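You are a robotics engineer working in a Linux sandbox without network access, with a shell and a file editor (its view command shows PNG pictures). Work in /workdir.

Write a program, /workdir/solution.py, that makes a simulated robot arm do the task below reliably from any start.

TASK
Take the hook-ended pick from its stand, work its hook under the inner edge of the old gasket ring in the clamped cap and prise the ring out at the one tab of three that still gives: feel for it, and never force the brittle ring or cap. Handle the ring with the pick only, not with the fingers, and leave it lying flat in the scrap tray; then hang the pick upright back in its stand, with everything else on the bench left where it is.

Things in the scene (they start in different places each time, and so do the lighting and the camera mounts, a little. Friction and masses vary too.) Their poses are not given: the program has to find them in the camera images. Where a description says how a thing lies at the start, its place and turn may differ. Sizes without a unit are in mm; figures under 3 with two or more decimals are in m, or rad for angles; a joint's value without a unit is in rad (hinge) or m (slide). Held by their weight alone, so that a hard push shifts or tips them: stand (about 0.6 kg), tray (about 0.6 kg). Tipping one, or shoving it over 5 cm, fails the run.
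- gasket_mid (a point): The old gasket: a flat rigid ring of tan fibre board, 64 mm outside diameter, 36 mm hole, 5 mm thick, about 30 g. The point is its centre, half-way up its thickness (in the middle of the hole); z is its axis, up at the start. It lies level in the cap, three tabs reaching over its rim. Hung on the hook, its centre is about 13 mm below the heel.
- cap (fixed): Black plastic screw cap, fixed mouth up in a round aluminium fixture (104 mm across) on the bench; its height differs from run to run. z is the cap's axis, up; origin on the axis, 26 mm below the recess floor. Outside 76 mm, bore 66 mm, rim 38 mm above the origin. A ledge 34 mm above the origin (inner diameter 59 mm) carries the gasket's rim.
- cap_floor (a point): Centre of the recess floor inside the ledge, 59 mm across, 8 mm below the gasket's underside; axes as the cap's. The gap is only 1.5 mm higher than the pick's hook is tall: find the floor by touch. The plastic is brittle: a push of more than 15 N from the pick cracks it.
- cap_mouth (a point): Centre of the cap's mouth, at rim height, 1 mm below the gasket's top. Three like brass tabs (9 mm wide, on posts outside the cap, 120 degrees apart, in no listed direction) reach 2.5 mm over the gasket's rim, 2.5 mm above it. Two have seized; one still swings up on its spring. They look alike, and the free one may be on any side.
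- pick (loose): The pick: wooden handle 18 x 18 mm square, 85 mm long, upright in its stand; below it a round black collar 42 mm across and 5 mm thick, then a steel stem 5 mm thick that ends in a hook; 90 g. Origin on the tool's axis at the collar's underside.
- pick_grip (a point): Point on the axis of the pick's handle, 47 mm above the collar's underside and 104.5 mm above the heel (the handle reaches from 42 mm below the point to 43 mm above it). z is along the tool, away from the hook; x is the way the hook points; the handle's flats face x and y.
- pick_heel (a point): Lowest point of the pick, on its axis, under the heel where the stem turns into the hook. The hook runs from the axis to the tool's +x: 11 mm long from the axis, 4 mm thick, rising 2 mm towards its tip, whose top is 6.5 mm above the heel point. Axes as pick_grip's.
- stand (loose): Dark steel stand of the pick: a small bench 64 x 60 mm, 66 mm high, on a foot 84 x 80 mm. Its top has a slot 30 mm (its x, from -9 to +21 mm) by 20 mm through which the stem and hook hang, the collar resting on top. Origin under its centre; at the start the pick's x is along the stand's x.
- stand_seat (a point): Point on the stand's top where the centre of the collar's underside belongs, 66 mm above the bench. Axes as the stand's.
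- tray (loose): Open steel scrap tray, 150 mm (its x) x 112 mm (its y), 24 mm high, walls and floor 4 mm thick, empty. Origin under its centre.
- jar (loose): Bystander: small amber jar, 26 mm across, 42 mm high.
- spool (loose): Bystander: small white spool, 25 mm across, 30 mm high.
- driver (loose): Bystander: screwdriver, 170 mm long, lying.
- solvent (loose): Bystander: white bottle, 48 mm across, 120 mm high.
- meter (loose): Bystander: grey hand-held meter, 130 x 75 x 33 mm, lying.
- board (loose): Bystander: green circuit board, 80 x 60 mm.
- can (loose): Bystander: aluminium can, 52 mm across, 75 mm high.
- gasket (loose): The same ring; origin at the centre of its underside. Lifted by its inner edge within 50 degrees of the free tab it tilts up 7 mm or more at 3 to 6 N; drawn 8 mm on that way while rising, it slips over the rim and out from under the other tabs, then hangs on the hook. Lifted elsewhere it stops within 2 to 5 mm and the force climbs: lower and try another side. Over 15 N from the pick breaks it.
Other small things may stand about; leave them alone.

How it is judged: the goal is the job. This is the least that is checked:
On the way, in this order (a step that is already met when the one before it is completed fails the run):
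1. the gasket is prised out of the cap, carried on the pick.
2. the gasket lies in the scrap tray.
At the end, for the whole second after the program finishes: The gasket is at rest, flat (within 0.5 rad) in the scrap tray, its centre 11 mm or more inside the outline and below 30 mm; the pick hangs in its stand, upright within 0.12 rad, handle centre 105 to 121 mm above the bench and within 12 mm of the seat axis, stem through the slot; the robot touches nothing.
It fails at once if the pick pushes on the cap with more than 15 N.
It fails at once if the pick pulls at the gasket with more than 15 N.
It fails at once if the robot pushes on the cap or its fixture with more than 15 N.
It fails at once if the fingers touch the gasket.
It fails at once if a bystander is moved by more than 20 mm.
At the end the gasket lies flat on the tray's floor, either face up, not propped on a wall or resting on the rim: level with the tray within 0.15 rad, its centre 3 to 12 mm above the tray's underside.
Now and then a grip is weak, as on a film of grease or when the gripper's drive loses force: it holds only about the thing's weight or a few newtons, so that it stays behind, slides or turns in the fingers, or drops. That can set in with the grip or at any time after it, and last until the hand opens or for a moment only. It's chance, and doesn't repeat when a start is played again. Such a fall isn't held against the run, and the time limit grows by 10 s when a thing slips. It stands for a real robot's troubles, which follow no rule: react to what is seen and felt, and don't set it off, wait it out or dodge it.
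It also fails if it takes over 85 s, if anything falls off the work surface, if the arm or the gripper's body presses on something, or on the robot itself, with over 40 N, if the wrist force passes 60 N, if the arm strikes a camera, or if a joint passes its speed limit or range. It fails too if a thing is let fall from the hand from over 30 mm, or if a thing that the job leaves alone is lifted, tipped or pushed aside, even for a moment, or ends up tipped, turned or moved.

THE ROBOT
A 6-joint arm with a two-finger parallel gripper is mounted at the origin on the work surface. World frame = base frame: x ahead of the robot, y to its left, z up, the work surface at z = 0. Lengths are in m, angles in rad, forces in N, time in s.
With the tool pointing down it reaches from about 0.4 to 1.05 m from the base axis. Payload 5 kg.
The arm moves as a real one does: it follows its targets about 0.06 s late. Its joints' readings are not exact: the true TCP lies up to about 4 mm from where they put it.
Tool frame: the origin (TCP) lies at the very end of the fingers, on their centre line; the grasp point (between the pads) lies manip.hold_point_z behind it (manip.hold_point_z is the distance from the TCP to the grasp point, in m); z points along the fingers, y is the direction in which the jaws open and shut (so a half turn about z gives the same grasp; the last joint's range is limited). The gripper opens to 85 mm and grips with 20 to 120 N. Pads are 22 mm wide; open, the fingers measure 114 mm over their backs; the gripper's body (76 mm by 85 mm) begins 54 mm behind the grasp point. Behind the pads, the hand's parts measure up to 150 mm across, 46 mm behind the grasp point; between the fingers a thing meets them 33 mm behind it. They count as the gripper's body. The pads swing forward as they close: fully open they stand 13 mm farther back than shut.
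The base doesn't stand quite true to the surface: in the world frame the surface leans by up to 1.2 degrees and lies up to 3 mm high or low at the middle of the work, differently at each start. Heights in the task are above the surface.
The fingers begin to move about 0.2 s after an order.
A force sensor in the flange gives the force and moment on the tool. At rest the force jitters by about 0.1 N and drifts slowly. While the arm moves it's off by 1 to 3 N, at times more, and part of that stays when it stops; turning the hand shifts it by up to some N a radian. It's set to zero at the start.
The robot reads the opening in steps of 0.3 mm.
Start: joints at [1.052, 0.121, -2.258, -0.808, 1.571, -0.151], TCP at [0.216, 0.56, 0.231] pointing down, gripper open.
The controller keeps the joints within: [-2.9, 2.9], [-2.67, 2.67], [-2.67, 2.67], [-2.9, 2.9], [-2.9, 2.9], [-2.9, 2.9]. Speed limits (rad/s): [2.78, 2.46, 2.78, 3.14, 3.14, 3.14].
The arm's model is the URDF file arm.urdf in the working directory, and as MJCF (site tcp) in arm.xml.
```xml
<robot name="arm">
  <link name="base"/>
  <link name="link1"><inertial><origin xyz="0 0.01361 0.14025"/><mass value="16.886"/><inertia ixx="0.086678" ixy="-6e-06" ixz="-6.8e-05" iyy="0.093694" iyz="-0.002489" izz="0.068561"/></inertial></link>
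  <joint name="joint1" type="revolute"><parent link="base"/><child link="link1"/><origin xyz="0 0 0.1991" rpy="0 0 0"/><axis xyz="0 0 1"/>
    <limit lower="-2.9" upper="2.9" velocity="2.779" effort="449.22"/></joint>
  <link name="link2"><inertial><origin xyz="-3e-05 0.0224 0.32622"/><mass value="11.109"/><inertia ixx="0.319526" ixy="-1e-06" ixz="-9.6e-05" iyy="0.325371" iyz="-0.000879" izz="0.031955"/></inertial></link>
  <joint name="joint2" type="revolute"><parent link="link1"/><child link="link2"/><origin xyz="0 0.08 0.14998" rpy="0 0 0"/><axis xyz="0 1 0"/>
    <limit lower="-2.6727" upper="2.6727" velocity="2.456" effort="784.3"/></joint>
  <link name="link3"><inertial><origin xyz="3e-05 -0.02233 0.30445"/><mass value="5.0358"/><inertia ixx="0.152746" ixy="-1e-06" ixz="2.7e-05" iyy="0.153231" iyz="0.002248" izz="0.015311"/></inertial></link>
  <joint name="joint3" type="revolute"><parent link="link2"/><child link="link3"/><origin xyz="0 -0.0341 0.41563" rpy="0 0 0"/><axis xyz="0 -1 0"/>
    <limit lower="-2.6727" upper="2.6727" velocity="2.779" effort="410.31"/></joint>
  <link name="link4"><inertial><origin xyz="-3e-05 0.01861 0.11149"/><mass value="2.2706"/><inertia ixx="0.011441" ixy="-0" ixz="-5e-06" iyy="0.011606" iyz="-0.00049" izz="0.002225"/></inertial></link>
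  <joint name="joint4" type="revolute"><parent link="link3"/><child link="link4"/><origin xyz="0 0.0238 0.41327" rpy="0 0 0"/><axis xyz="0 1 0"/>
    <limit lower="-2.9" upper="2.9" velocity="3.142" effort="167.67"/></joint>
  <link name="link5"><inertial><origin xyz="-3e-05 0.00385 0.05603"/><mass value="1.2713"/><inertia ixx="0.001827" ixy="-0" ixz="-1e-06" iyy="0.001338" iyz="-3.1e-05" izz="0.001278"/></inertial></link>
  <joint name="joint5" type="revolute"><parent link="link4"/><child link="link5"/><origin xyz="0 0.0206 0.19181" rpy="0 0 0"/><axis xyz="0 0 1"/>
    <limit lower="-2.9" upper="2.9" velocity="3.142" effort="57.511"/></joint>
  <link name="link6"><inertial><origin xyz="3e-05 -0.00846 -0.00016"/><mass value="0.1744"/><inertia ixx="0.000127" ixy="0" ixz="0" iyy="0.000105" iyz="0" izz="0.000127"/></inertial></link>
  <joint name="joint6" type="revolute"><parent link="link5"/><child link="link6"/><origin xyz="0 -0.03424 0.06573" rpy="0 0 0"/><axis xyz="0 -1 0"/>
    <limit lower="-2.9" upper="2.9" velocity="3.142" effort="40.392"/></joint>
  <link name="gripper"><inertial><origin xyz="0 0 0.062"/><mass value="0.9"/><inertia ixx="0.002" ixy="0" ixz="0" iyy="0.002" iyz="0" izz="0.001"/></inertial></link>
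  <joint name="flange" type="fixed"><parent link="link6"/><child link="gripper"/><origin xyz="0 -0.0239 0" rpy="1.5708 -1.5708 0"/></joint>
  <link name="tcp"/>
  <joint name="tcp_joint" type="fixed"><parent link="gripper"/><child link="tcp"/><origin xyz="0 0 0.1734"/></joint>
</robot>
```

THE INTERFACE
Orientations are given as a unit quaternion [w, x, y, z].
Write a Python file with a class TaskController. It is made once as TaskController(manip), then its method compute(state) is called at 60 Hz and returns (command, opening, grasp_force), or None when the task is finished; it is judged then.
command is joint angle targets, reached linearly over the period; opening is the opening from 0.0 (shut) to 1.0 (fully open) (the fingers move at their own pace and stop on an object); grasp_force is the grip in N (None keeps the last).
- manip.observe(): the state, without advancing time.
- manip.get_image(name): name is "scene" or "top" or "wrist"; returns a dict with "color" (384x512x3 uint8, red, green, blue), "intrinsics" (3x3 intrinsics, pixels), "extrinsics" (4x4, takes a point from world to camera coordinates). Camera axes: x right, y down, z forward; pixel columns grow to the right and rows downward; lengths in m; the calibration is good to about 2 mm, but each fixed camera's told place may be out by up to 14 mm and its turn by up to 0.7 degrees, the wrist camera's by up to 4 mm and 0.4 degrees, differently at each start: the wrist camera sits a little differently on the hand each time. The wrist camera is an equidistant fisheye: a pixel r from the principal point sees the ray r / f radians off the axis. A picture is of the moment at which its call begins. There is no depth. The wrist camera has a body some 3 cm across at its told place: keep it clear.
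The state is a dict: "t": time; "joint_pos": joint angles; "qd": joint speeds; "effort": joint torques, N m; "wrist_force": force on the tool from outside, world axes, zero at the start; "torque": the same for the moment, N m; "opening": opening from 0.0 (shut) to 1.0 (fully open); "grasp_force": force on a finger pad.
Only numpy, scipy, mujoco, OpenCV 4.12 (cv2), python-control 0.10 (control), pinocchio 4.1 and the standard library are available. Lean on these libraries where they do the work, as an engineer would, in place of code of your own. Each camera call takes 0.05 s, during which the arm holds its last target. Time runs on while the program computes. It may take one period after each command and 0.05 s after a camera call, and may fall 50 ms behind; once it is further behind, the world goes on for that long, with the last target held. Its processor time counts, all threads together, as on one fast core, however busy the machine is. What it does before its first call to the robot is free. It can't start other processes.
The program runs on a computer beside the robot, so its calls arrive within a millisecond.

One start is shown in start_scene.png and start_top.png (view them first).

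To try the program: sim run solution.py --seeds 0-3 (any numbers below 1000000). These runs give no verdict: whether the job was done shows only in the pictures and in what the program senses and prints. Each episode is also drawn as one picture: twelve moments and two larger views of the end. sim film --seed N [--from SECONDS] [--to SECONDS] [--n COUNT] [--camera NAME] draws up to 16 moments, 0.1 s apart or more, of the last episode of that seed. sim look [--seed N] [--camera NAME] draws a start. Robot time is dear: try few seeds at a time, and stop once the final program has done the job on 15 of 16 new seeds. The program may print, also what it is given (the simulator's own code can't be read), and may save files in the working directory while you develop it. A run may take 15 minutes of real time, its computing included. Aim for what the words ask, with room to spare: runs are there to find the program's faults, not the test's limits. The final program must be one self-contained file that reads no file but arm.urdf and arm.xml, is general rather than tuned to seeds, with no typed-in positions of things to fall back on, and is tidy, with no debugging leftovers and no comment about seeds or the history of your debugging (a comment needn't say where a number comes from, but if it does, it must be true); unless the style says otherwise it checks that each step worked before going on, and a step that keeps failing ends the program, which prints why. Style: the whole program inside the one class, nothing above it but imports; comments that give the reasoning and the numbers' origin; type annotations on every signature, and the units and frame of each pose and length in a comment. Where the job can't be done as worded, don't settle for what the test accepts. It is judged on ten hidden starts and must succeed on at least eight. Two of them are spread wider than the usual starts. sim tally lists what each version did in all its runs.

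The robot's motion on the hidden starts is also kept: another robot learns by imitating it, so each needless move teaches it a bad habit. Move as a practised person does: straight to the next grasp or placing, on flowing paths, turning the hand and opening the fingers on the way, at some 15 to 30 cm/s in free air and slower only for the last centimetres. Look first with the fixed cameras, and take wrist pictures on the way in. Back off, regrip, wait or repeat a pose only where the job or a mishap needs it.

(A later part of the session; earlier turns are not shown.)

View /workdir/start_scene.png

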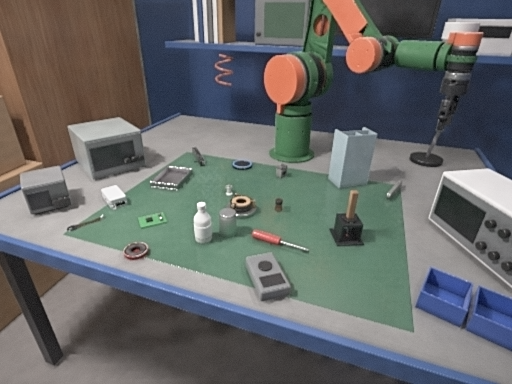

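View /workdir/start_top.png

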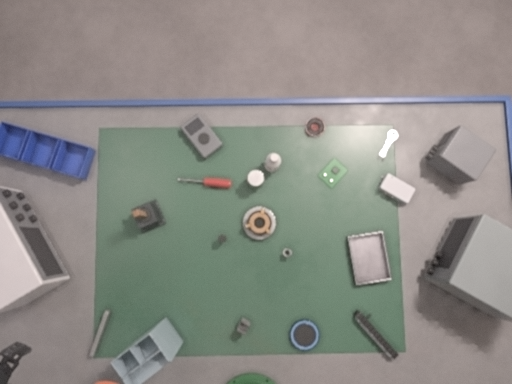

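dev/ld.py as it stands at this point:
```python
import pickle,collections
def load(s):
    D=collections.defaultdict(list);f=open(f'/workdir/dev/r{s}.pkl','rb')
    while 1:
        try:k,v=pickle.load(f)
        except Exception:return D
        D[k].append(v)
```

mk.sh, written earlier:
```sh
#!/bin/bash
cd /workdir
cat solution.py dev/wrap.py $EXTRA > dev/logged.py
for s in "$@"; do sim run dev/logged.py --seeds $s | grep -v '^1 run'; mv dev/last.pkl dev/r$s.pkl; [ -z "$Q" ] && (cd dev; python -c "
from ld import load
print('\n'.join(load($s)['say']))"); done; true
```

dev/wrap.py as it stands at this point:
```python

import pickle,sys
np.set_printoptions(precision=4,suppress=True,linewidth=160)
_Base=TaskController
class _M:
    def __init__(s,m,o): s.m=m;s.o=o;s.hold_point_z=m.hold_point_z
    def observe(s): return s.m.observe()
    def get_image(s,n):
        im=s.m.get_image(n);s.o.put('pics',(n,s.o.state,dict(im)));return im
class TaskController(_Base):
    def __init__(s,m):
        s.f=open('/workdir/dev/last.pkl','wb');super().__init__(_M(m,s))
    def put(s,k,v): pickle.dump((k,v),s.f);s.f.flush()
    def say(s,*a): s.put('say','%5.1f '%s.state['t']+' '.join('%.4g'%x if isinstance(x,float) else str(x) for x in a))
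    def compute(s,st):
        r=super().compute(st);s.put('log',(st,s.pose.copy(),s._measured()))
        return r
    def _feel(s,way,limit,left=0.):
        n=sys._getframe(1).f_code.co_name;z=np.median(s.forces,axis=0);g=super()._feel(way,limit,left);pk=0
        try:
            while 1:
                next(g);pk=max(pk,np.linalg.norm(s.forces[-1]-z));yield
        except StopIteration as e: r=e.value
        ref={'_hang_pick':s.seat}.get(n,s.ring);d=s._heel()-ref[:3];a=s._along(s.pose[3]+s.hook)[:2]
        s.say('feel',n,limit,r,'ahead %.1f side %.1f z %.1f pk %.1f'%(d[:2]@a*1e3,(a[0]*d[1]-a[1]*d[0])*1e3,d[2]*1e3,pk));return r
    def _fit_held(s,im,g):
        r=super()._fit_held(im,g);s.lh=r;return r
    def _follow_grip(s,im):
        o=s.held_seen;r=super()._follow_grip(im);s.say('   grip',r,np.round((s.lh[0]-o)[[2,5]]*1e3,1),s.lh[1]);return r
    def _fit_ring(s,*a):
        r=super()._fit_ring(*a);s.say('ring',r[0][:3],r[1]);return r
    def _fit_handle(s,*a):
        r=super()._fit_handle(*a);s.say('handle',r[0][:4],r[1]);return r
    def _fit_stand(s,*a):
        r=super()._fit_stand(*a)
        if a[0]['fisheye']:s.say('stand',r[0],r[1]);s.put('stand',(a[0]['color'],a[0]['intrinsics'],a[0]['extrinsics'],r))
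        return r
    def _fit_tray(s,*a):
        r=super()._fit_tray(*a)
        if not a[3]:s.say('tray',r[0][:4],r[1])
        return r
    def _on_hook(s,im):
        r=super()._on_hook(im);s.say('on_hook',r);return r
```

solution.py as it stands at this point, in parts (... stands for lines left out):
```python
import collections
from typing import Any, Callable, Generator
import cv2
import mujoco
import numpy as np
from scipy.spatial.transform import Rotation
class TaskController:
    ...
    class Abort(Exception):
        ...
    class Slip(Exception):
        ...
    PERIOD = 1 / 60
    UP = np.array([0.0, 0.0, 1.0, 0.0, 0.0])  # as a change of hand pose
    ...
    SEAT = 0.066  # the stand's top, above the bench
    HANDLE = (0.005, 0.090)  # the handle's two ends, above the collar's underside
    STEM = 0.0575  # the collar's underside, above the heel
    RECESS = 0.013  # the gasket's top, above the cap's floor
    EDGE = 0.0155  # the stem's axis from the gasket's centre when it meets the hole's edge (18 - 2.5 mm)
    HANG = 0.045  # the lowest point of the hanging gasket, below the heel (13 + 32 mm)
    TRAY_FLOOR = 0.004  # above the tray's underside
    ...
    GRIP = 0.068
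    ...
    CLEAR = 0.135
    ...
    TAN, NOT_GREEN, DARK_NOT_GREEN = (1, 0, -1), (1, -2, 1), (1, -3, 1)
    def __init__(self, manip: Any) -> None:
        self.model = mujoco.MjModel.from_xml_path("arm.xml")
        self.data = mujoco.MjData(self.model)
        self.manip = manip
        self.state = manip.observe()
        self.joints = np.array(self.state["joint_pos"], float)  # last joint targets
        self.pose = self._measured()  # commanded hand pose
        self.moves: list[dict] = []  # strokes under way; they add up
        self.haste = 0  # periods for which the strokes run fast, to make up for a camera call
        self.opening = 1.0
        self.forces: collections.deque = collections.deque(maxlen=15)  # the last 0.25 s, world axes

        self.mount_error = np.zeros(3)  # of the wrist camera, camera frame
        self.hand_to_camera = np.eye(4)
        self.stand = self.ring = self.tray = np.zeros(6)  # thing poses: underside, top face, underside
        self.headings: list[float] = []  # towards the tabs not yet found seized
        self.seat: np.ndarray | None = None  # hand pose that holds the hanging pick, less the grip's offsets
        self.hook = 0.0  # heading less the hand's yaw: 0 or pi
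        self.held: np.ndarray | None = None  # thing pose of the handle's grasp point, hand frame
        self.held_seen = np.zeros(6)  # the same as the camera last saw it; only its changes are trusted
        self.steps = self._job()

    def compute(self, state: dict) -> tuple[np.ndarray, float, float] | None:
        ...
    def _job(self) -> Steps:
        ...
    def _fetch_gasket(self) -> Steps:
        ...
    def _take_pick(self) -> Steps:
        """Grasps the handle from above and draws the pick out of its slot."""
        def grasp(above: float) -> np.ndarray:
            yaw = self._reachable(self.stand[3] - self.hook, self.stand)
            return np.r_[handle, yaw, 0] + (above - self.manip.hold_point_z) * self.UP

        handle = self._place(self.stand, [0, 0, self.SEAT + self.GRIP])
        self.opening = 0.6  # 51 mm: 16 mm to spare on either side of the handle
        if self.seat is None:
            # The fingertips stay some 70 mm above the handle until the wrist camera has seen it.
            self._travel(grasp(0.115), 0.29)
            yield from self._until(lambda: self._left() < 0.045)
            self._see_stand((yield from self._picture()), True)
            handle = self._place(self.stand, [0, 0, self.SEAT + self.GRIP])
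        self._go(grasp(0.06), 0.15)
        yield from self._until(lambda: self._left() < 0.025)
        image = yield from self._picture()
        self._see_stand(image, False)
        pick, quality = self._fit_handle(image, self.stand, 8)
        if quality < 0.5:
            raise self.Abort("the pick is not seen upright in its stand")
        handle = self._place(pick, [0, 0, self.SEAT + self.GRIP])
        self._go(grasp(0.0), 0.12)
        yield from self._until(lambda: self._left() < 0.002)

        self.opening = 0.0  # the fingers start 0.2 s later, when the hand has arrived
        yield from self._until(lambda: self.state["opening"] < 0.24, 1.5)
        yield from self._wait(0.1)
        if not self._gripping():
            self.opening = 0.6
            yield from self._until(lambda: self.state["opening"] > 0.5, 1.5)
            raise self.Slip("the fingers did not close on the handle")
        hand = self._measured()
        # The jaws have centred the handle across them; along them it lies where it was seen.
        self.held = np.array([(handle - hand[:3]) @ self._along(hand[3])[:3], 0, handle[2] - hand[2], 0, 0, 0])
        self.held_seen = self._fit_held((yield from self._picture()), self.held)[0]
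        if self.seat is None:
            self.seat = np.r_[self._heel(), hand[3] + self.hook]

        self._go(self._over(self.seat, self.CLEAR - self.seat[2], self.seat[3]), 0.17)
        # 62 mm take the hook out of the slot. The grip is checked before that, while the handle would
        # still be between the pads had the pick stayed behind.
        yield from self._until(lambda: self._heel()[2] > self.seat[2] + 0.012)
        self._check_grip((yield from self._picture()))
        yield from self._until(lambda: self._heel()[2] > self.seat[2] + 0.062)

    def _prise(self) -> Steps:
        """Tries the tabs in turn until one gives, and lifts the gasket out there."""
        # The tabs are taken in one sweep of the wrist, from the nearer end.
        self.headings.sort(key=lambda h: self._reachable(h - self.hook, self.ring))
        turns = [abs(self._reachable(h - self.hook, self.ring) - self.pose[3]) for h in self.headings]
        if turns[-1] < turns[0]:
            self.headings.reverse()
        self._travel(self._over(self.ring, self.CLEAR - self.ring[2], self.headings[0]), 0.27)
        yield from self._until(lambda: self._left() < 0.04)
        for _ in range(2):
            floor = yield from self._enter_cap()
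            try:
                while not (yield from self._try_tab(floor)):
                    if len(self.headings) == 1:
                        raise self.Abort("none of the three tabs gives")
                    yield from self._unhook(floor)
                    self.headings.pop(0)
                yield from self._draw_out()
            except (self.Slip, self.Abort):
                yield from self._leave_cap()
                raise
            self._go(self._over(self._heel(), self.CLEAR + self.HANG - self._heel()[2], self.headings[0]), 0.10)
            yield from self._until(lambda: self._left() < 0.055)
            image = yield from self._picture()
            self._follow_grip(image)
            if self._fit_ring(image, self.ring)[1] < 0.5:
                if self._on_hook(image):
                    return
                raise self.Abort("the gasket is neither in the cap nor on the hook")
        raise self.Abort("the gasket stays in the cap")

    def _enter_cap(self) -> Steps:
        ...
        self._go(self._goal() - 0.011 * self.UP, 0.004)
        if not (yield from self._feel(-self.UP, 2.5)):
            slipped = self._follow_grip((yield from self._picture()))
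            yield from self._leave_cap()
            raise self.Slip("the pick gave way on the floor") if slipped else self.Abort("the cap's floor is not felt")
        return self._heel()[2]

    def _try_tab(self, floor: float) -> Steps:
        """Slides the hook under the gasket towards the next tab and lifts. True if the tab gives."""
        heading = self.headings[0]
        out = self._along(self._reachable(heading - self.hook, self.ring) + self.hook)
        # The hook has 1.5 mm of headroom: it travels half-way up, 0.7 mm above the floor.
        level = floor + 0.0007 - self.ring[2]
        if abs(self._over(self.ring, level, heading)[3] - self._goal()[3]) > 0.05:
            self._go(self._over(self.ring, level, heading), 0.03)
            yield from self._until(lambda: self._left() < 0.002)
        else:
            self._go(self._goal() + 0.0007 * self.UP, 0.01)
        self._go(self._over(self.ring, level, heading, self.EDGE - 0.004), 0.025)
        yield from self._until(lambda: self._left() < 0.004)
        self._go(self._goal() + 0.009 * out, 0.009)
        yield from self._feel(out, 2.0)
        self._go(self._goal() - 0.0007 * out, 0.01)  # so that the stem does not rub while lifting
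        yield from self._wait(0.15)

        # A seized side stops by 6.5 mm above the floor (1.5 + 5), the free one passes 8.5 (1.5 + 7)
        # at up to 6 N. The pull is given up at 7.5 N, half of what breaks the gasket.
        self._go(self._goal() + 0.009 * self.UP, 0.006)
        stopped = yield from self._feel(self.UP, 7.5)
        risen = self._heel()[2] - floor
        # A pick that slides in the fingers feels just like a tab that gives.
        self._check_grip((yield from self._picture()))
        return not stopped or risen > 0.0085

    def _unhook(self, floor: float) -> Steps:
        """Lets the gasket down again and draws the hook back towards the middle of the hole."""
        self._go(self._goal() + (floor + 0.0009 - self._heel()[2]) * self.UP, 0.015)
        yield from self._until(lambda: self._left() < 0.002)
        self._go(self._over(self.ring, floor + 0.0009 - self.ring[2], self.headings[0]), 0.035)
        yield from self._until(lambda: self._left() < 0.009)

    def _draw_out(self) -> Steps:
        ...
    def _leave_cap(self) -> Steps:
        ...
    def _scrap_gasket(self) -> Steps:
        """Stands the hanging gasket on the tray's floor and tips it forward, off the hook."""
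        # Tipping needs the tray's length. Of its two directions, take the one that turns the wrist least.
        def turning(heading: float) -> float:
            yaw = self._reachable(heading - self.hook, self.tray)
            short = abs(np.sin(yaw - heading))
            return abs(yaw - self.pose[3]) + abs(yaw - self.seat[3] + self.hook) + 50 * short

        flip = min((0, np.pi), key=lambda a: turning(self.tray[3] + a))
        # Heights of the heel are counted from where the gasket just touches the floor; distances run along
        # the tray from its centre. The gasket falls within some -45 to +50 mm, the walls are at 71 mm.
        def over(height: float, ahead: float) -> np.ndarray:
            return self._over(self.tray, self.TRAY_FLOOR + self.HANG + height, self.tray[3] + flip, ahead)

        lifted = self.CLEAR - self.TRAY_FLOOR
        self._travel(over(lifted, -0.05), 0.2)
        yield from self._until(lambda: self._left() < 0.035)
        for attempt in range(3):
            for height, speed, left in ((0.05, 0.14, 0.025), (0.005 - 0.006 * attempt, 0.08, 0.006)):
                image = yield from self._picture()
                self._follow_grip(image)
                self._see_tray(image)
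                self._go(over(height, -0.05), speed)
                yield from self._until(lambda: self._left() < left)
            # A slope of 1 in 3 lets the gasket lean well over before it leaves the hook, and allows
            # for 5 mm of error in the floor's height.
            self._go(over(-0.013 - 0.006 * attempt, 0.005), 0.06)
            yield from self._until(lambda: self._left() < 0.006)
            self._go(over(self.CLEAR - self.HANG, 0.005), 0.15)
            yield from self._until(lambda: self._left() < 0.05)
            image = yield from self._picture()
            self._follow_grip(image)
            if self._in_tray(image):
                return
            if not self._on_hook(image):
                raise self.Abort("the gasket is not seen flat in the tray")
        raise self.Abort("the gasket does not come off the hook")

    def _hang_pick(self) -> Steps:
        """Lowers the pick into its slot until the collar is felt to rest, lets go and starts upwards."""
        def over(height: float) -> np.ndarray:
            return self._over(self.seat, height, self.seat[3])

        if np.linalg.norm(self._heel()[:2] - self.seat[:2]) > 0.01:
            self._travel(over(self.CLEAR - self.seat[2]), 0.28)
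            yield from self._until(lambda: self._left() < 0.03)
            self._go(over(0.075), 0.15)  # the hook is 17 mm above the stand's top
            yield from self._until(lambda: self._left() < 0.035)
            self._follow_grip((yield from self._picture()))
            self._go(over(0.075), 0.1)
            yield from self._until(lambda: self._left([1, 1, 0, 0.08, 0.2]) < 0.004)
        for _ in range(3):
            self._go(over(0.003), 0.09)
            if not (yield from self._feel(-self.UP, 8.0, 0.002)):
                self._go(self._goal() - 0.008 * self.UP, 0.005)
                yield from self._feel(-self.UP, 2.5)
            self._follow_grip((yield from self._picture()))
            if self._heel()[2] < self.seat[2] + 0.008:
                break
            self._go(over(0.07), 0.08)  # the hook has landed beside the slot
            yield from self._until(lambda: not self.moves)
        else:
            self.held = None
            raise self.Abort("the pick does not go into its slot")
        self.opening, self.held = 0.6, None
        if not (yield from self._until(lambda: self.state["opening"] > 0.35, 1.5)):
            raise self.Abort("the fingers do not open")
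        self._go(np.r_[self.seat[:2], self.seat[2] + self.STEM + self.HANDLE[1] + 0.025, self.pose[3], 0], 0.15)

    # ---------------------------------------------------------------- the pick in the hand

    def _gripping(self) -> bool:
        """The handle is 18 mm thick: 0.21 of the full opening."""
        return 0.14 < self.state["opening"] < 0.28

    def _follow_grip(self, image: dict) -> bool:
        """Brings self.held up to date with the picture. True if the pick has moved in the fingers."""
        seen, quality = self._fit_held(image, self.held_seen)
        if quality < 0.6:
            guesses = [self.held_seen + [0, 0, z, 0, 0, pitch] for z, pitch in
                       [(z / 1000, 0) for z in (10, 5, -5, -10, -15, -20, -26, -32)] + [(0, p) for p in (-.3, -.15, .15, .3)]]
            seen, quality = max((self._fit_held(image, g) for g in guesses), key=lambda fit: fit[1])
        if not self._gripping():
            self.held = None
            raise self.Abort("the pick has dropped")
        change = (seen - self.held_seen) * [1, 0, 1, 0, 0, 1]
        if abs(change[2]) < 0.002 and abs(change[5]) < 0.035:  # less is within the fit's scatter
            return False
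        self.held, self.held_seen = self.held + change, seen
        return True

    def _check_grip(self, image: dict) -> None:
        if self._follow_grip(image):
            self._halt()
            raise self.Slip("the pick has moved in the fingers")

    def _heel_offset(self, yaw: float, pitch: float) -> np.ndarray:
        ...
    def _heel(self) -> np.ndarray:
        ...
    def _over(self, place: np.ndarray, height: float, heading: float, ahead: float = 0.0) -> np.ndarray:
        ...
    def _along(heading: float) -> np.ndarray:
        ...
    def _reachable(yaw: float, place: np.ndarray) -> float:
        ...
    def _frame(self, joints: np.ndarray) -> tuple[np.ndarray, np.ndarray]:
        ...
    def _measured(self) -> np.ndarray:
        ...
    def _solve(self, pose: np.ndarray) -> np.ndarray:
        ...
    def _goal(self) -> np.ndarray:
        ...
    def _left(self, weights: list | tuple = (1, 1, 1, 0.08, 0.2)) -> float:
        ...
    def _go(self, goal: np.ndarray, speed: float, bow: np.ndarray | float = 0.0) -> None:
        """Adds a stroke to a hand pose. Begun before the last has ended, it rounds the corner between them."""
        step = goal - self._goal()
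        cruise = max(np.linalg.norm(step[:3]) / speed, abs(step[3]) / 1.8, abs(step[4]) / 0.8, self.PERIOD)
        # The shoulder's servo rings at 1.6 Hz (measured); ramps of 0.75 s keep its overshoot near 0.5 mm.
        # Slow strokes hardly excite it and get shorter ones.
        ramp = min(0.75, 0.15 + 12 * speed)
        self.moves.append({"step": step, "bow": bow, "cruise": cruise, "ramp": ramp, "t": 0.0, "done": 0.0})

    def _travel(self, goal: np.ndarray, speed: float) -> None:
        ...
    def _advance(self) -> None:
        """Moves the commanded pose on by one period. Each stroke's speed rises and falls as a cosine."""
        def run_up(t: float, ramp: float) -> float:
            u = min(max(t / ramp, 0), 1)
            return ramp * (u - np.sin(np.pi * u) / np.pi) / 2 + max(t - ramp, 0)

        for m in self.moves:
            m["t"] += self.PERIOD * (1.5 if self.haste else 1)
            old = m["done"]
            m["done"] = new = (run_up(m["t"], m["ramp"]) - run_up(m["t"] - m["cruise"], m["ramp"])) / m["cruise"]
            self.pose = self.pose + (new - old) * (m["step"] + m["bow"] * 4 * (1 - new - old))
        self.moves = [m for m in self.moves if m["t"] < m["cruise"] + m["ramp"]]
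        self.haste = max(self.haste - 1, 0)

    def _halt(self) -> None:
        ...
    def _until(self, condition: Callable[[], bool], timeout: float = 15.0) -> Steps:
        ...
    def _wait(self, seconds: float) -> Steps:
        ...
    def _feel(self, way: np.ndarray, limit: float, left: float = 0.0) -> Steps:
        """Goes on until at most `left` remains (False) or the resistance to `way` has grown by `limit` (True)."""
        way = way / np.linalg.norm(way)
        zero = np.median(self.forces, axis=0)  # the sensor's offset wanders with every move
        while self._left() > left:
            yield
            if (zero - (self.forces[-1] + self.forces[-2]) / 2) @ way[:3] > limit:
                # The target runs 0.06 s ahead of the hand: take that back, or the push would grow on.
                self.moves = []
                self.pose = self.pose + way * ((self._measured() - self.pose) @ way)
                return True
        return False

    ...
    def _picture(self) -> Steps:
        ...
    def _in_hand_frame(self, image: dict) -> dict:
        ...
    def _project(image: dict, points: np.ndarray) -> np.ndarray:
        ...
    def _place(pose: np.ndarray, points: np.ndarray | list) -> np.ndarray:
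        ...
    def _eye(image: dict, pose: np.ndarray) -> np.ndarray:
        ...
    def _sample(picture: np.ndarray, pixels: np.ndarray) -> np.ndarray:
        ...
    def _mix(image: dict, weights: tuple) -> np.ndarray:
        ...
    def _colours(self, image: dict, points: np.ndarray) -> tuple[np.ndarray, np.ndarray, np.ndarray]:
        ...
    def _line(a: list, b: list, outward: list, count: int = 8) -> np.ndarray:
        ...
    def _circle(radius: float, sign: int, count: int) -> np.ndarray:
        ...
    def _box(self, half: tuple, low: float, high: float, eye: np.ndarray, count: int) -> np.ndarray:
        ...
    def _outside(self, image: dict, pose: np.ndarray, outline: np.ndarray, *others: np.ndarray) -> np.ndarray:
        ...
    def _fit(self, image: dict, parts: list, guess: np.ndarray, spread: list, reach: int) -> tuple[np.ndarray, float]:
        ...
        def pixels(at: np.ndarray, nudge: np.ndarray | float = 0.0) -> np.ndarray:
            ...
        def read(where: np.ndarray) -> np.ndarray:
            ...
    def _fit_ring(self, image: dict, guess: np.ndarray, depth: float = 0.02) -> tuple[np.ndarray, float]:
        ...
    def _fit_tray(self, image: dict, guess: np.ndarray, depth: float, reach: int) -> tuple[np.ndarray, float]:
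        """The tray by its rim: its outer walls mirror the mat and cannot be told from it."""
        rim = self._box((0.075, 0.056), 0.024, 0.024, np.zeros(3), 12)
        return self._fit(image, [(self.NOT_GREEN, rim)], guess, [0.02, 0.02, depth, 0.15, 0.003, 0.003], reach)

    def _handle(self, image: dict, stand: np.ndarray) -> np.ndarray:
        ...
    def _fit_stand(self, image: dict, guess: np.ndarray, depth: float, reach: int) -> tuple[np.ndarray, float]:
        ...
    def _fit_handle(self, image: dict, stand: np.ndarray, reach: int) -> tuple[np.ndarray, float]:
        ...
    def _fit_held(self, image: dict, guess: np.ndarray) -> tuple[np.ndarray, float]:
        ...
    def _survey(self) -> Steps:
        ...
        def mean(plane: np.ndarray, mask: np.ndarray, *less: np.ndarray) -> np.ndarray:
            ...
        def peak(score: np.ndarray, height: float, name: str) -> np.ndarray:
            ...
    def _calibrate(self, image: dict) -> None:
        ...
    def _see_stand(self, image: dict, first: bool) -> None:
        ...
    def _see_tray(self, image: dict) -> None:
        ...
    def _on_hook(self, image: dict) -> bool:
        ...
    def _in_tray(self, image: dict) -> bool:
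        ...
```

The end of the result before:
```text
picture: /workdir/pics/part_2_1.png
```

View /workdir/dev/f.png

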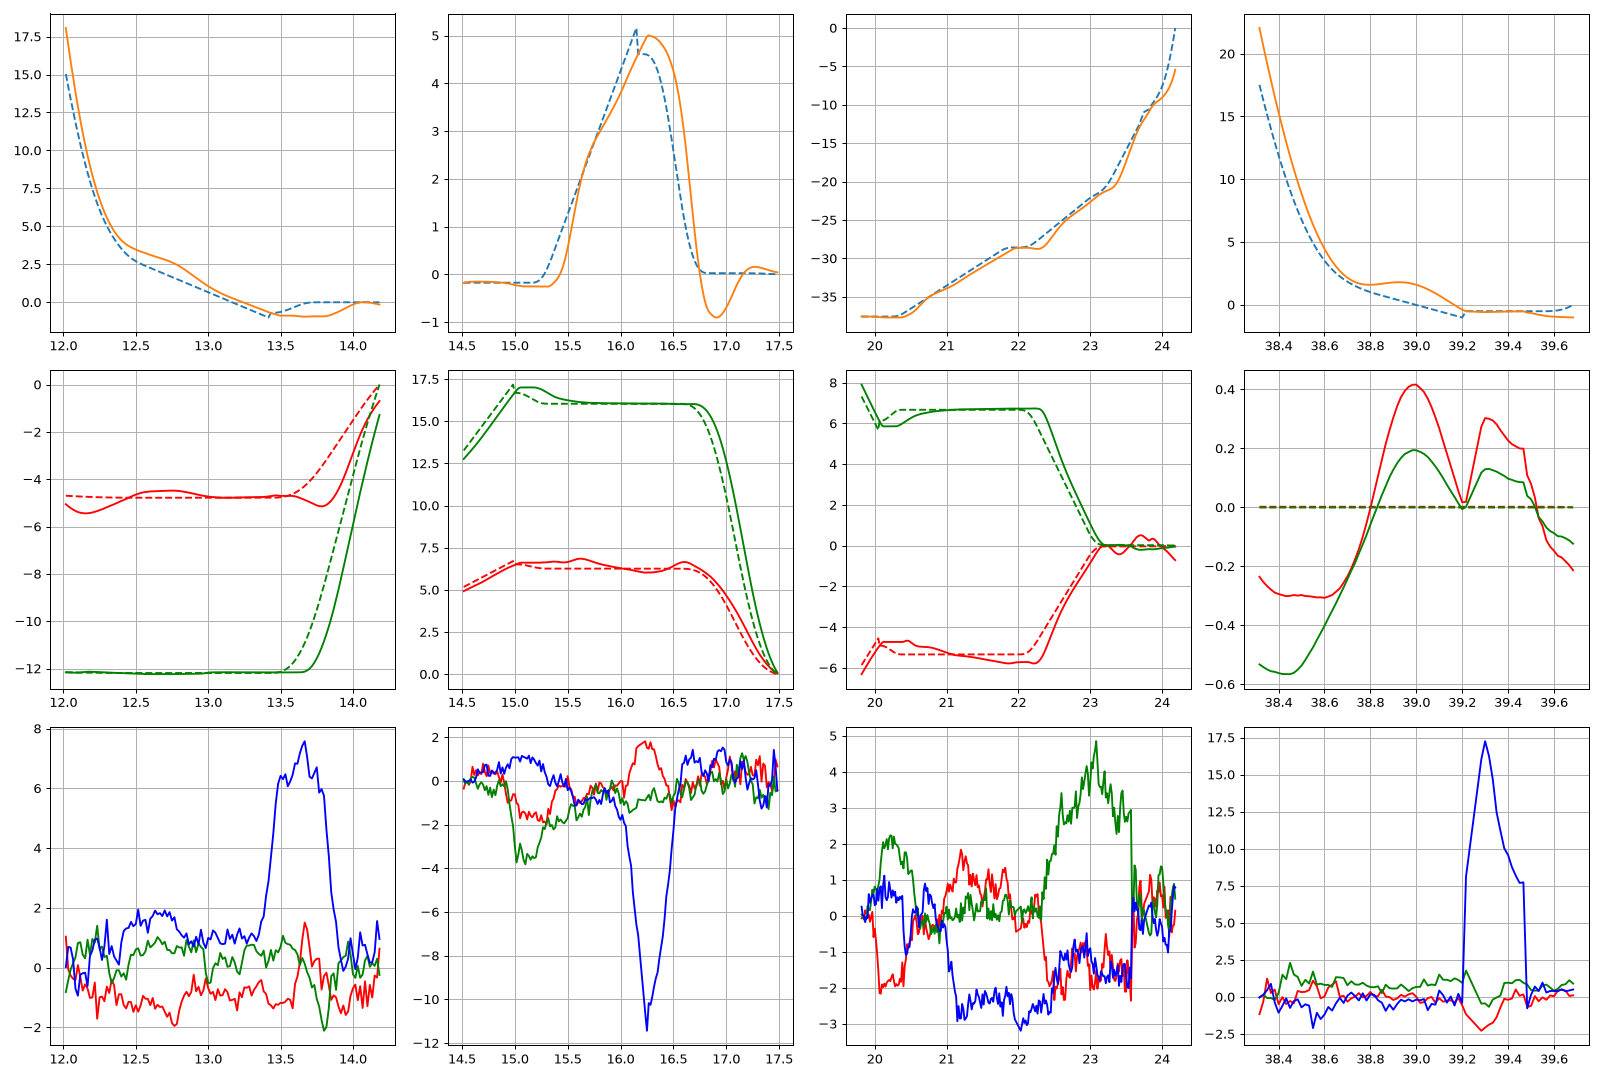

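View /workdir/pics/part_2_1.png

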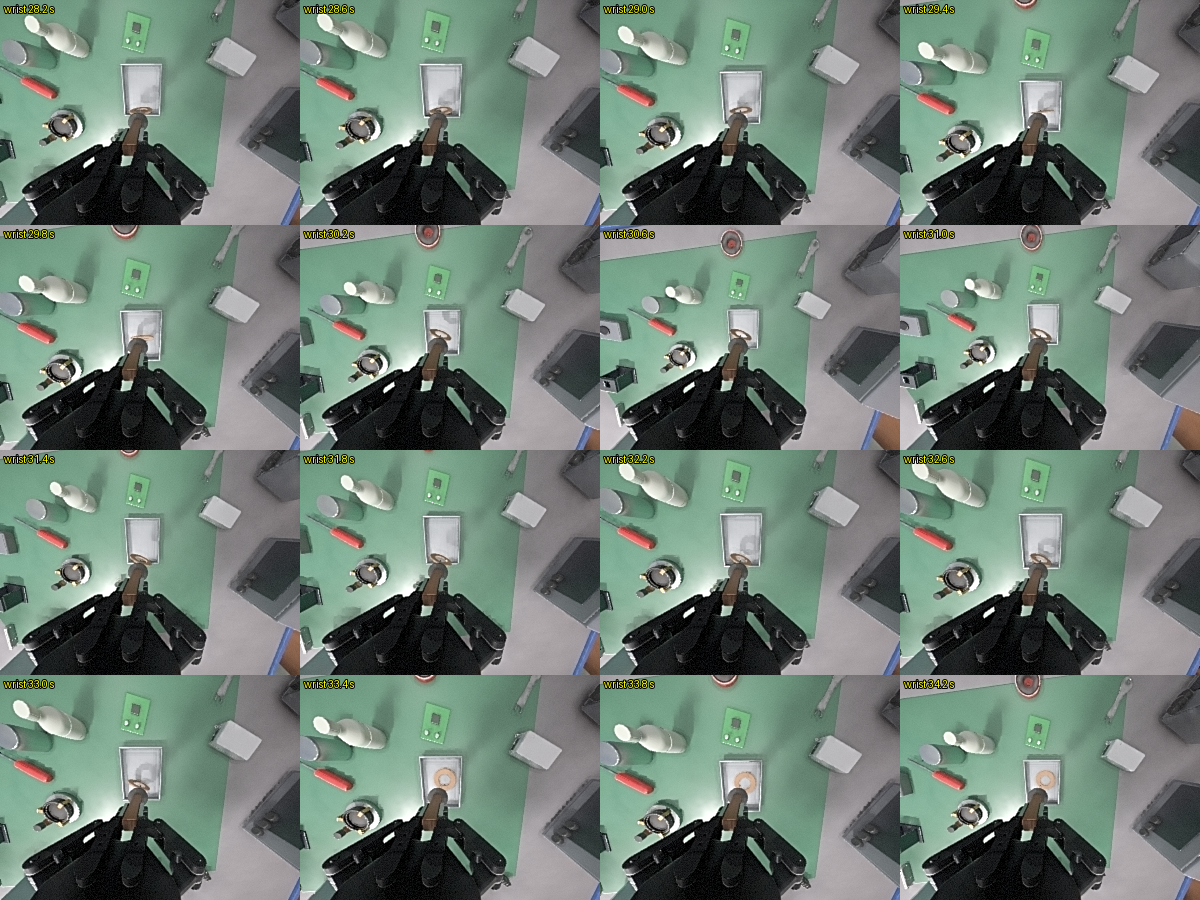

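```bash
cd /workdir; cat > dev/ed.py <<'E'
def ed(*pairs):
    s=open('/workdir/solution.py').read()
    for a,b in pairs:
        assert s.count(a)==1,(s.count(a),a)
        s=s.replace(a,b)
    open('/workdir/solution.py','w').write(s)
E
python - <<'E'
import sys;sys.path.insert(0,'dev')
from ed import ed
ed(('''        self.opening = 1.0
''','''        self.pace = 1.0  # share of their speed at which the strokes run; less against a resistance
        self.opening = 1.0
'''),
('''m["t"] += self.PERIOD * (1.5 if self.haste else 1)''','''m["t"] += self.PERIOD * (1.5 if self.haste else self.pace)'''),
('''        self.haste = max(self.haste - 1, 0)
''','''        self.haste, self.pace = max(self.haste - 1, 0), 1.0
'''),
('ramp = min(0.75, 0.15 + 12 * speed)','ramp = min(0.75, 0.22 + 22 * speed)'),
('''            yield
            if (zero - (self.forces[-1] + self.forces[-2]) / 2) @ way[:3] > limit:
                # The target runs 0.06 s ahead of the hand: take that back, or the push would grow on.
                self.moves = []
                self.pose = self.pose + way * ((self._measured() - self.pose) @ way)
                return True
''','''            yield
            resistance = (zero - (self.forces[-1] + self.forces[-2]) / 2) @ way[:3]
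            if resistance > limit:
                # The target runs 0.06 s ahead of the hand. Unless it is taken back, to 0.5 mm short of
                # where the hand is, the push grows on.
                self.moves = []
                self.pose = self.pose + way * ((self._measured() - self.pose) @ way - 0.0005)
                return True
            self.pace = min(1.0, 1.35 - resistance / limit)
'''),
('''            self._go(self._goal() + 0.0007 * self.UP, 0.01)
''','''            self._go(self._goal() + (floor + 0.0007 - self._heel()[2] + self._measured()[2] - self._goal()[2]) * self.UP, 0.01)
'''),
('''        if abs(self._over(self.ring, level, heading)[3] - self._goal()[3]) > 0.05:
            self._go(self._over(self.ring, level, heading), 0.03)
            yield from self._until(lambda: self._left() < 0.002)
        else:
            self._go(self._goal() + (floor + 0.0007 - self._heel()[2] + self._measured()[2] - self._goal()[2]) * self.UP, 0.01)
''','''        if abs(self._over(self.ring, level, heading)[3] - self._goal()[3]) > 0.05:
            self._go(self._over(self.ring, level, heading), 0.03)
            yield from self._until(lambda: self._left() < 0.006)
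'''),
('''self._go(self._goal() - 0.0007 * out, 0.01)  # so that the stem does not rub while lifting
        yield from self._wait(0.15)
''','''self._go(self._goal() - 0.001 * out, 0.008)  # so that the stem does not rub while lifting
        yield from self._wait(0.15)
'''),
('''at 7.5 N, half of what breaks the gasket.
        self._go(self._goal() + 0.009 * self.UP, 0.006)
        stopped = yield from self._feel(self.UP, 7.5)
        risen = self._heel()[2] - floor
''','''at 7 N, under half of what breaks the gasket.
        unloaded = np.median(self.forces, axis=0)[2]
        self._go(self._goal() + 0.009 * self.UP, 0.0055)
        stopped = yield from self._feel(self.UP, 7.0, 0.0003)
        risen, pull = self._heel()[2] - floor, unloaded - np.median(self.forces, axis=0)[2]
'''),
('''        return not stopped or risen > 0.0085
''','''        if stopped:
            return "gives" if risen > 0.0085 else "seized"
        return "gives" if pull > 1.2 else "empty"
'''),
('''lifts. True if the tab gives."""''','''lifts.

        Returns what was felt: "gives", "seized", or "empty" if there was nothing on the hook.
        """'''),
('''                while not (yield from self._try_tab(floor)):
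                    if len(self.headings) == 1:
                        raise self.Abort("none of the three tabs gives")
                    yield from self._unhook(floor)
                    self.headings.pop(0)
                yield from self._draw_out()
''','''                yield from self._find_free_tab(floor)
                yield from self._draw_out()
'''),
('''    def _try_tab(self''','''    def _find_free_tab(self, floor: float) -> Steps:
        """Ends with the gasket tilted up under the tab that gives."""
        for _ in range(5):
            felt = yield from self._try_tab(floor)
            if felt == "gives":
                return
            yield from self._unhook(floor)
            if felt == "seized":
                # To the end of the queue: should all three seem seized, one has been misjudged.
                self.headings.append(self.headings.pop(0))
            else:
                # The stand looks alike from both ends, so the hook may point away from the camera.
                self.hook = np.pi - self.hook
        raise self.Abort("none of the three tabs gives")

    def _try_tab(self'''),
('''        self._go(self._goal() + (floor + 0.0009 - self._heel()[2]) * self.UP, 0.015)
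        yield from self._until(lambda: self._left() < 0.002)
        self._go(self._over(self.ring, floor + 0.0009 - self.ring[2], self.headings[0]), 0.035)
''','''        middle = self._over(self.ring, floor + 0.001 - self.ring[2], self.headings[0])
        self._go(self._goal() + (middle - self._goal()) * self.UP, 0.015)
        yield from self._until(lambda: self._left() < 0.002)
        self._go(middle, 0.035)
'''),
('self.seat = np.r_[self._heel(), hand[3] + self.hook]','self.seat = np.r_[self._heel(), hand[3]]'),
('self._go(self._over(self.seat, self.CLEAR - self.seat[2], self.seat[3]), 0.17)','self._go(self._goal() + (self.CLEAR - self.seat[2]) * self.UP, 0.17)'),
('abs(yaw - self.seat[3] + self.hook)','abs(yaw - self.seat[3])'),
('return self._over(self.seat, height, self.seat[3])','return self._over(self.seat, height, self.seat[3] + self.hook)'),
('yaw = self._reachable(self.stand[3] - self.hook, self.stand)','yaw = self._reachable(self.stand[3], self.stand)'),
('# hand pose that holds the hanging pick, less the grip\'s offsets','# world [x, y, z] of the hanging pick\'s heel, and the yaw of the hand on it'),
('self._heel()[2] > self.seat[2] + 0.012)','self._heel()[2] > self.seat[2] + 0.005 or self._limp())'),
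('''        if self._follow_grip(image):
            self._halt()
            raise self.Slip("the pick has moved in the fingers")
''','''        """Stops the hand and raises Slip unless the pick is held firmly, and just as it was taken."""
        moved = self._follow_grip(image)
        if moved or self._limp():
            self._halt()
            raise self.Slip("the pick has moved in the fingers" if moved else "the grip has gone limp")
'''),
('''    def _follow_grip(''','''    def _limp(self) -> bool:
        """The pads press with less than the gripper's least force, 20 N."""
        return self.state["grasp_force"] < 20

    def _follow_grip('''),
('''(0.005 - 0.006 * attempt, 0.08, 0.006)''','''(0.006, 0.09, 0.008)'''),
('''        for attempt in range(3):
            for height''','''        for _ in range(3):
            for height'''),
('''            # A slope of 1 in 3 lets the gasket lean well over before it leaves the hook, and allows
            # for 5 mm of error in the floor's height.
            self._go(over(-0.013 - 0.006 * attempt, 0.005), 0.06)
            yield from self._until(lambda: self._left() < 0.006)
            self._go(over(self.CLEAR - self.HANG, 0.005), 0.15)
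''','''            # An arc, flat at first so that the gasket leans well over before it leaves the hook; that part
            # allows for 6 mm of error in the floor's height. It ends with the heel 15 mm above the floor.
            self._go(over(-0.012, 0.002), 0.06)
            yield from self._until(lambda: self._left() < 0.03)
            self._go(over(0.015 - self.HANG, -0.002), 0.05)
            yield from self._until(lambda: self._left() < 0.003)
            self._go(over(self.CLEAR - self.HANG, -0.002), 0.17)
'''),
('''        rim = self._box((0.075, 0.056), 0.024''','''        # The colour's edge shows 1.3 mm outside the 150 x 112 mm rim (measured against touch).
        rim = self._box((0.0763, 0.0573), 0.024'''),
)
E
sed -i "s/o=s.held_seen;r=super()._follow_grip(im);s.say('   grip',r,np.round((s.lh\[0\]-o)\[\[2,5\]\]\*1e3,1),s.lh\[1\])/o=s.held_seen;s.lh=(o,0.);r=super()._follow_grip(im);s.say('   grip',r,np.round((s.lh[0]-o)[[2,5]]*1e3,1),s.lh[1])/; s/r=super()._fit_held(im,g);s.lh=r;return r/r=super()._fit_held(im,g);s.lh=max(r,getattr(s,'lh',r),key=lambda x:x[1]);return r/" dev/wrap.py
cat > dev/sum.py <<'E'
import sys,numpy as np
from ld import load
for s in sys.argv[1:]:
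    D=load(s);l=D['log'];t=np.array([x[0]['t'] for x in l]);F=np.array([x[0]['wrist_force'] for x in l]);G=np.array([x[0]['grasp_force'] for x in l]);O=np.array([x[0]['opening'] for x in l])
    print('== seed',s,'%.1f s'%t[-1])
    w=(G<20)&(O<.24);e=np.flatnonzero(np.diff(np.r_[0,w,0]))
    for a,b in e.reshape(-1,2):
        if b-a>4:print('  weak %.1f-%.1f G %.1f'%(t[a],t[b-1],np.median(G[a:b])))
    for x in D['say']:
        if 'feel' in x and 'True' in x:
            t0=float(x.split()[0]);z=np.median(F[(t>t0-.9)&(t<t0-.45)],0);x+=' PEAK %.1f'%np.linalg.norm(F[(t>t0-.2)&(t<t0+.4)]-z,axis=1).max()
        if 'grip False' in x and float(x.split()[-1])>.7:continue
        print(x)
E
Q=1 dev/mk.sh 6 7 8; python dev/sum.py 6 7 8
```

```text
seed 6: ran (53.23 s, 0.06 s of it while the program computed)
  peaks (forces smoothed over 0.04 s; joint_speed as a share of its limit): {'wrist_N': 10.73, 'joint_speed': 0.57}
  printed:
    6.9 s: the pick has moved in the fingers; taking a new grip.
seed 6 drawn, picture: /workdir/pics/film_27_6.png
seed 7: ran (29.92 s, 0.05 s of it while the program computed)
  peaks (forces smoothed over 0.04 s; joint_speed as a share of its limit): {'wrist_N': 9.86, 'joint_speed': 0.38}
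seed 7 drawn, picture: /workdir/pics/film_28_7.png
seed 8: ran (49.95 s, 0.07 s of it while the program computed)
  peaks (forces smoothed over 0.04 s; joint_speed as a share of its limit): {'wrist_N': 11.0, 'joint_speed': 0.57}
  printed:
    4.6 s: the grip has gone limp; taking a new grip.
seed 8 drawn, picture: /workdir/pics/film_29_8.png
== seed 6 51.9 s
  weak 6.3-6.4 G 7.7
  0.0 ring [0.4632 0.0464 0.045 ] 0.669
  0.0 tray [ 0.4267 -0.1887  0.0001 -0.121 ] 0.9283
  2.4 stand [ 0.5756  0.1162 -0.0129  0.7621 -0.0003  0.006 ] 0.6696
  2.4 stand [ 0.5754  0.1155 -0.0161  0.7599  0.0005  0.0027] 0.6764
  2.4 stand [ 0.5751  0.1197 -0.0066 -0.7898 -0.0058  0.0114] 0.8309
  3.6 stand [ 0.5749  0.122  -0.005  -0.8026 -0.0071  0.016 ] 0.9005
  3.6 stand [ 0.575   0.1219 -0.0043 -0.8017 -0.0067  0.0183] 0.9069
  3.6 handle [ 0.5746  0.1223 -0.0045 -0.8009] 0.913
  6.9    grip True [-3.8 -0.9] 0.8637
  9.6 feel _hang_pick 8 False ahead -0.3 side -0.2 z 5.2 pk 2.1
 10.4 feel _hang_pick 2.5 True ahead 0.1 side 0.1 z 0.2 pk 3.9 PEAK 9.9
 11.5 stand [ 0.5752  0.122  -0.0037 -0.802  -0.0107  0.0193] 0.8207
 11.5 stand [ 0.575   0.122  -0.0041 -0.8001 -0.0119  0.0187] 0.8205
 11.5 handle [ 0.5751  0.123  -0.0045 -0.8162] 0.8172
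 14.7 ring [0.4672 0.0521 0.042 ] 0.8545
 15.5 ring [0.4675 0.0525 0.0393] 0.6971
 17.4 feel _enter_cap 2.5 True ahead -3.0 side 0.1 z -11.0 pk 2.4 PEAK 5.8
 19.2 feel _try_tab 2 True ahead 18.0 side -0.1 z -10.4 pk 2.0 PEAK 2.3
 20.6 feel _try_tab 7 True ahead 16.5 side -0.4 z -5.2 pk 7.7 PEAK 10.5
 24.8 feel _try_tab 2 True ahead 16.5 side -0.0 z -10.3 pk 2.3 PEAK 3.0
 26.1 feel _try_tab 7 True ahead 14.3 side 0.4 z -5.7 pk 7.4 PEAK 9.2
 30.8 feel _try_tab 2 False ahead 12.8 side -3.1 z -5.7 pk 2.0
 32.8 feel _try_tab 7 False ahead 14.8 side -1.8 z 1.2 pk 3.6
 34.0 feel _draw_out 6 False ahead 14.4 side -5.0 z 13.0 pk 6.4
 34.8 feel _draw_out 5 False ahead 17.0 side -4.4 z 21.8 pk 1.7
 36.0 ring [0.4568 0.069  0.0163] 0.3229
 36.0 on_hook True
 37.8 tray [ 0.4291 -0.181  -0.0077 -0.1354] 0.8346
 38.8 tray [ 0.4289 -0.1803 -0.0045 -0.1369] 0.7974
 42.0 ring [ 0.3934 -0.1471  0.0053] 0.2199
 42.0 on_hook True
 42.1 tray [ 0.4279 -0.1805 -0.0058 -0.1369] 0.7966
 42.8 tray [ 0.4284 -0.1803 -0.0055 -0.1334] 0.8053
 46.1 ring [ 0.4561 -0.1975  0.0014] 0.9574
 49.5 feel _hang_pick 8 False ahead -0.2 side -0.3 z 5.2 pk 3.4
 50.3 feel _hang_pick 2.5 True ahead 0.0 side -0.0 z 0.1 pk 3.3 PEAK 9.6
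 51.7 handle [ 0.5755  0.1226 -0.0044 -0.816 ] 0.8262
== seed 7 28.6 s
  0.0 ring [0.548  0.0339 0.045 ] 0.624
  0.0 tray [ 0.4691 -0.296  -0.      0.1487] 0.9634
  1.8 stand [ 0.4623  0.251  -0.0035 -0.4788  0.0139  0.0039] 0.9283
  1.8 stand [ 0.4623  0.2509 -0.0034 -0.4769  0.0135  0.0037] 0.9083
  1.8 stand [ 0.4626  0.2498 -0.0087  1.1095 -0.0085 -0.0077] 0.6762
  2.5 stand [ 0.4619  0.2516 -0.0029 -0.4829  0.0165  0.006 ] 0.8305
  2.5 stand [ 0.4619  0.2515 -0.0024 -0.4831  0.0172  0.0075] 0.8236
  2.5 handle [ 0.462   0.2518 -0.0025 -0.4903] 0.7208
  6.2 ring [0.548  0.0377 0.0427] 0.8489
  6.9 ring [0.548  0.038  0.0416] 0.7083
  8.8 feel _enter_cap 2.5 True ahead -2.9 side 0.1 z -10.7 pk 3.3 PEAK 7.2
 10.6 feel _try_tab 2 True ahead 17.9 side -0.0 z -10.1 pk 2.1 PEAK 3.5
 12.6 feel _try_tab 7 False ahead 16.3 side -0.2 z -1.7 pk 5.6
 13.8 feel _draw_out 6 False ahead 23.9 side 0.0 z 5.1 pk 3.8
 14.6 feel _draw_out 5 False ahead 25.3 side 0.4 z 14.8 pk 3.5
 15.8 ring [0.5619 0.063  0.0159] 0.2285
 15.8 on_hook True
 17.8 tray [ 0.4661 -0.2949 -0.0138  0.1544] 0.8189
 18.8 tray [ 0.4662 -0.2944 -0.0145  0.1594] 0.7629
 22.1 ring [ 0.4663 -0.2856 -0.0078] 0.9458
 26.2 feel _hang_pick 8 False ahead -0.2 side -0.5 z 5.1 pk 3.2
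 27.0 feel _hang_pick 2.5 True ahead 0.0 side 0.1 z 0.1 pk 3.7 PEAK 10.7
 28.4 handle [ 0.4617  0.2516 -0.0027 -0.4904] 0.6668
== seed 8 48.6 s
  weak 4.5-6.8 G 13.4
  0.0 ring [ 0.4957 -0.0166  0.045 ] 0.6255
  0.0 tray [ 0.4083 -0.2034  0.0002 -0.068 ] 0.7868
  2.0 stand [ 0.5003  0.2358 -0.0077 -0.0702 -0.0023  0.0055] 0.8744
  2.0 stand [ 0.5003  0.2357 -0.0075 -0.071  -0.0027  0.0056] 0.8749
  2.0 stand [ 0.5008  0.2358 -0.0149  1.5072 -0.0075 -0.0008] 0.6972
  2.7 stand [ 0.499   0.2367 -0.007  -0.0695 -0.0036  0.0118] 0.8547
  2.7 stand [ 0.499   0.2367 -0.0064 -0.0689 -0.0032  0.0155] 0.8653
  2.7 handle [ 0.4987  0.2367 -0.0066 -0.0794] 0.8135
  4.6 feel _hang_pick 8 False ahead -1.5 side -0.4 z -0.4 pk 0.0
  6.5 feel _hang_pick 2.5 False ahead -0.2 side 0.0 z -5.2 pk 4.9
  6.5    grip True [-2.5 38.7] 0.6039
  7.7 stand [ 0.4987  0.2371 -0.006  -0.0672 -0.0007  0.0186] 0.8179
  7.7 stand [ 0.4988  0.2371 -0.0056 -0.0683  0.0004  0.0203] 0.8242
  7.7 handle [ 0.4984  0.2374 -0.0059 -0.0815] 0.8325
 11.5 ring [ 0.4933 -0.0105  0.0366] 0.8274
 12.3 ring [ 0.4938 -0.0094  0.0349] 0.7283
 14.1 feel _enter_cap 2.5 True ahead -3.1 side 0.3 z -10.0 pk 3.4 PEAK 9.5
 16.0 feel _try_tab 2 True ahead 18.7 side -0.0 z -9.3 pk 2.2 PEAK 3.2
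 17.4 feel _try_tab 7 True ahead 17.2 side -0.3 z -3.9 pk 7.0 PEAK 10.3
 21.8 feel _try_tab 2 True ahead 18.1 side 0.0 z -9.4 pk 2.4 PEAK 3.4
 23.2 feel _try_tab 7 True ahead 15.9 side 0.1 z -4.5 pk 7.8 PEAK 7.7
 27.5 feel _try_tab 2 True ahead 17.6 side 0.0 z -9.3 pk 2.3 PEAK 3.5
 29.5 feel _try_tab 7 False ahead 16.2 side 0.0 z -0.7 pk 4.7
 30.6 feel _draw_out 6 False ahead 23.4 side -0.1 z 5.9 pk 4.4
 31.4 feel _draw_out 5 False ahead 25.0 side 0.3 z 14.8 pk 3.1
 32.7 ring [ 0.4873 -0.0232  0.0466] 0.1855
 32.7 on_hook True
 34.2 tray [ 0.407  -0.1987 -0.0062 -0.0838] 0.8274
 35.1 tray [ 0.4076 -0.1976 -0.0079 -0.0757] 0.8493
 38.5 ring [ 0.371  -0.1719  0.002 ] 0.1744
 38.5 on_hook True
 38.5 tray [ 0.406  -0.1975 -0.008  -0.0743] 0.7961
 39.3 tray [ 0.4077 -0.198  -0.0063 -0.0815] 0.7685
 42.5 ring [ 0.4475 -0.2189 -0.0031] 0.722
 46.4 feel _hang_pick 8 False ahead -0.5 side -0.3 z 5.1 pk 3.2
 47.1 feel _hang_pick 2.5 True ahead -0.1 side -0.0 z 0.8 pk 1.9 PEAK 13.6
 48.4 handle [ 0.4985  0.2371 -0.0058 -0.0825] 0.8402
```

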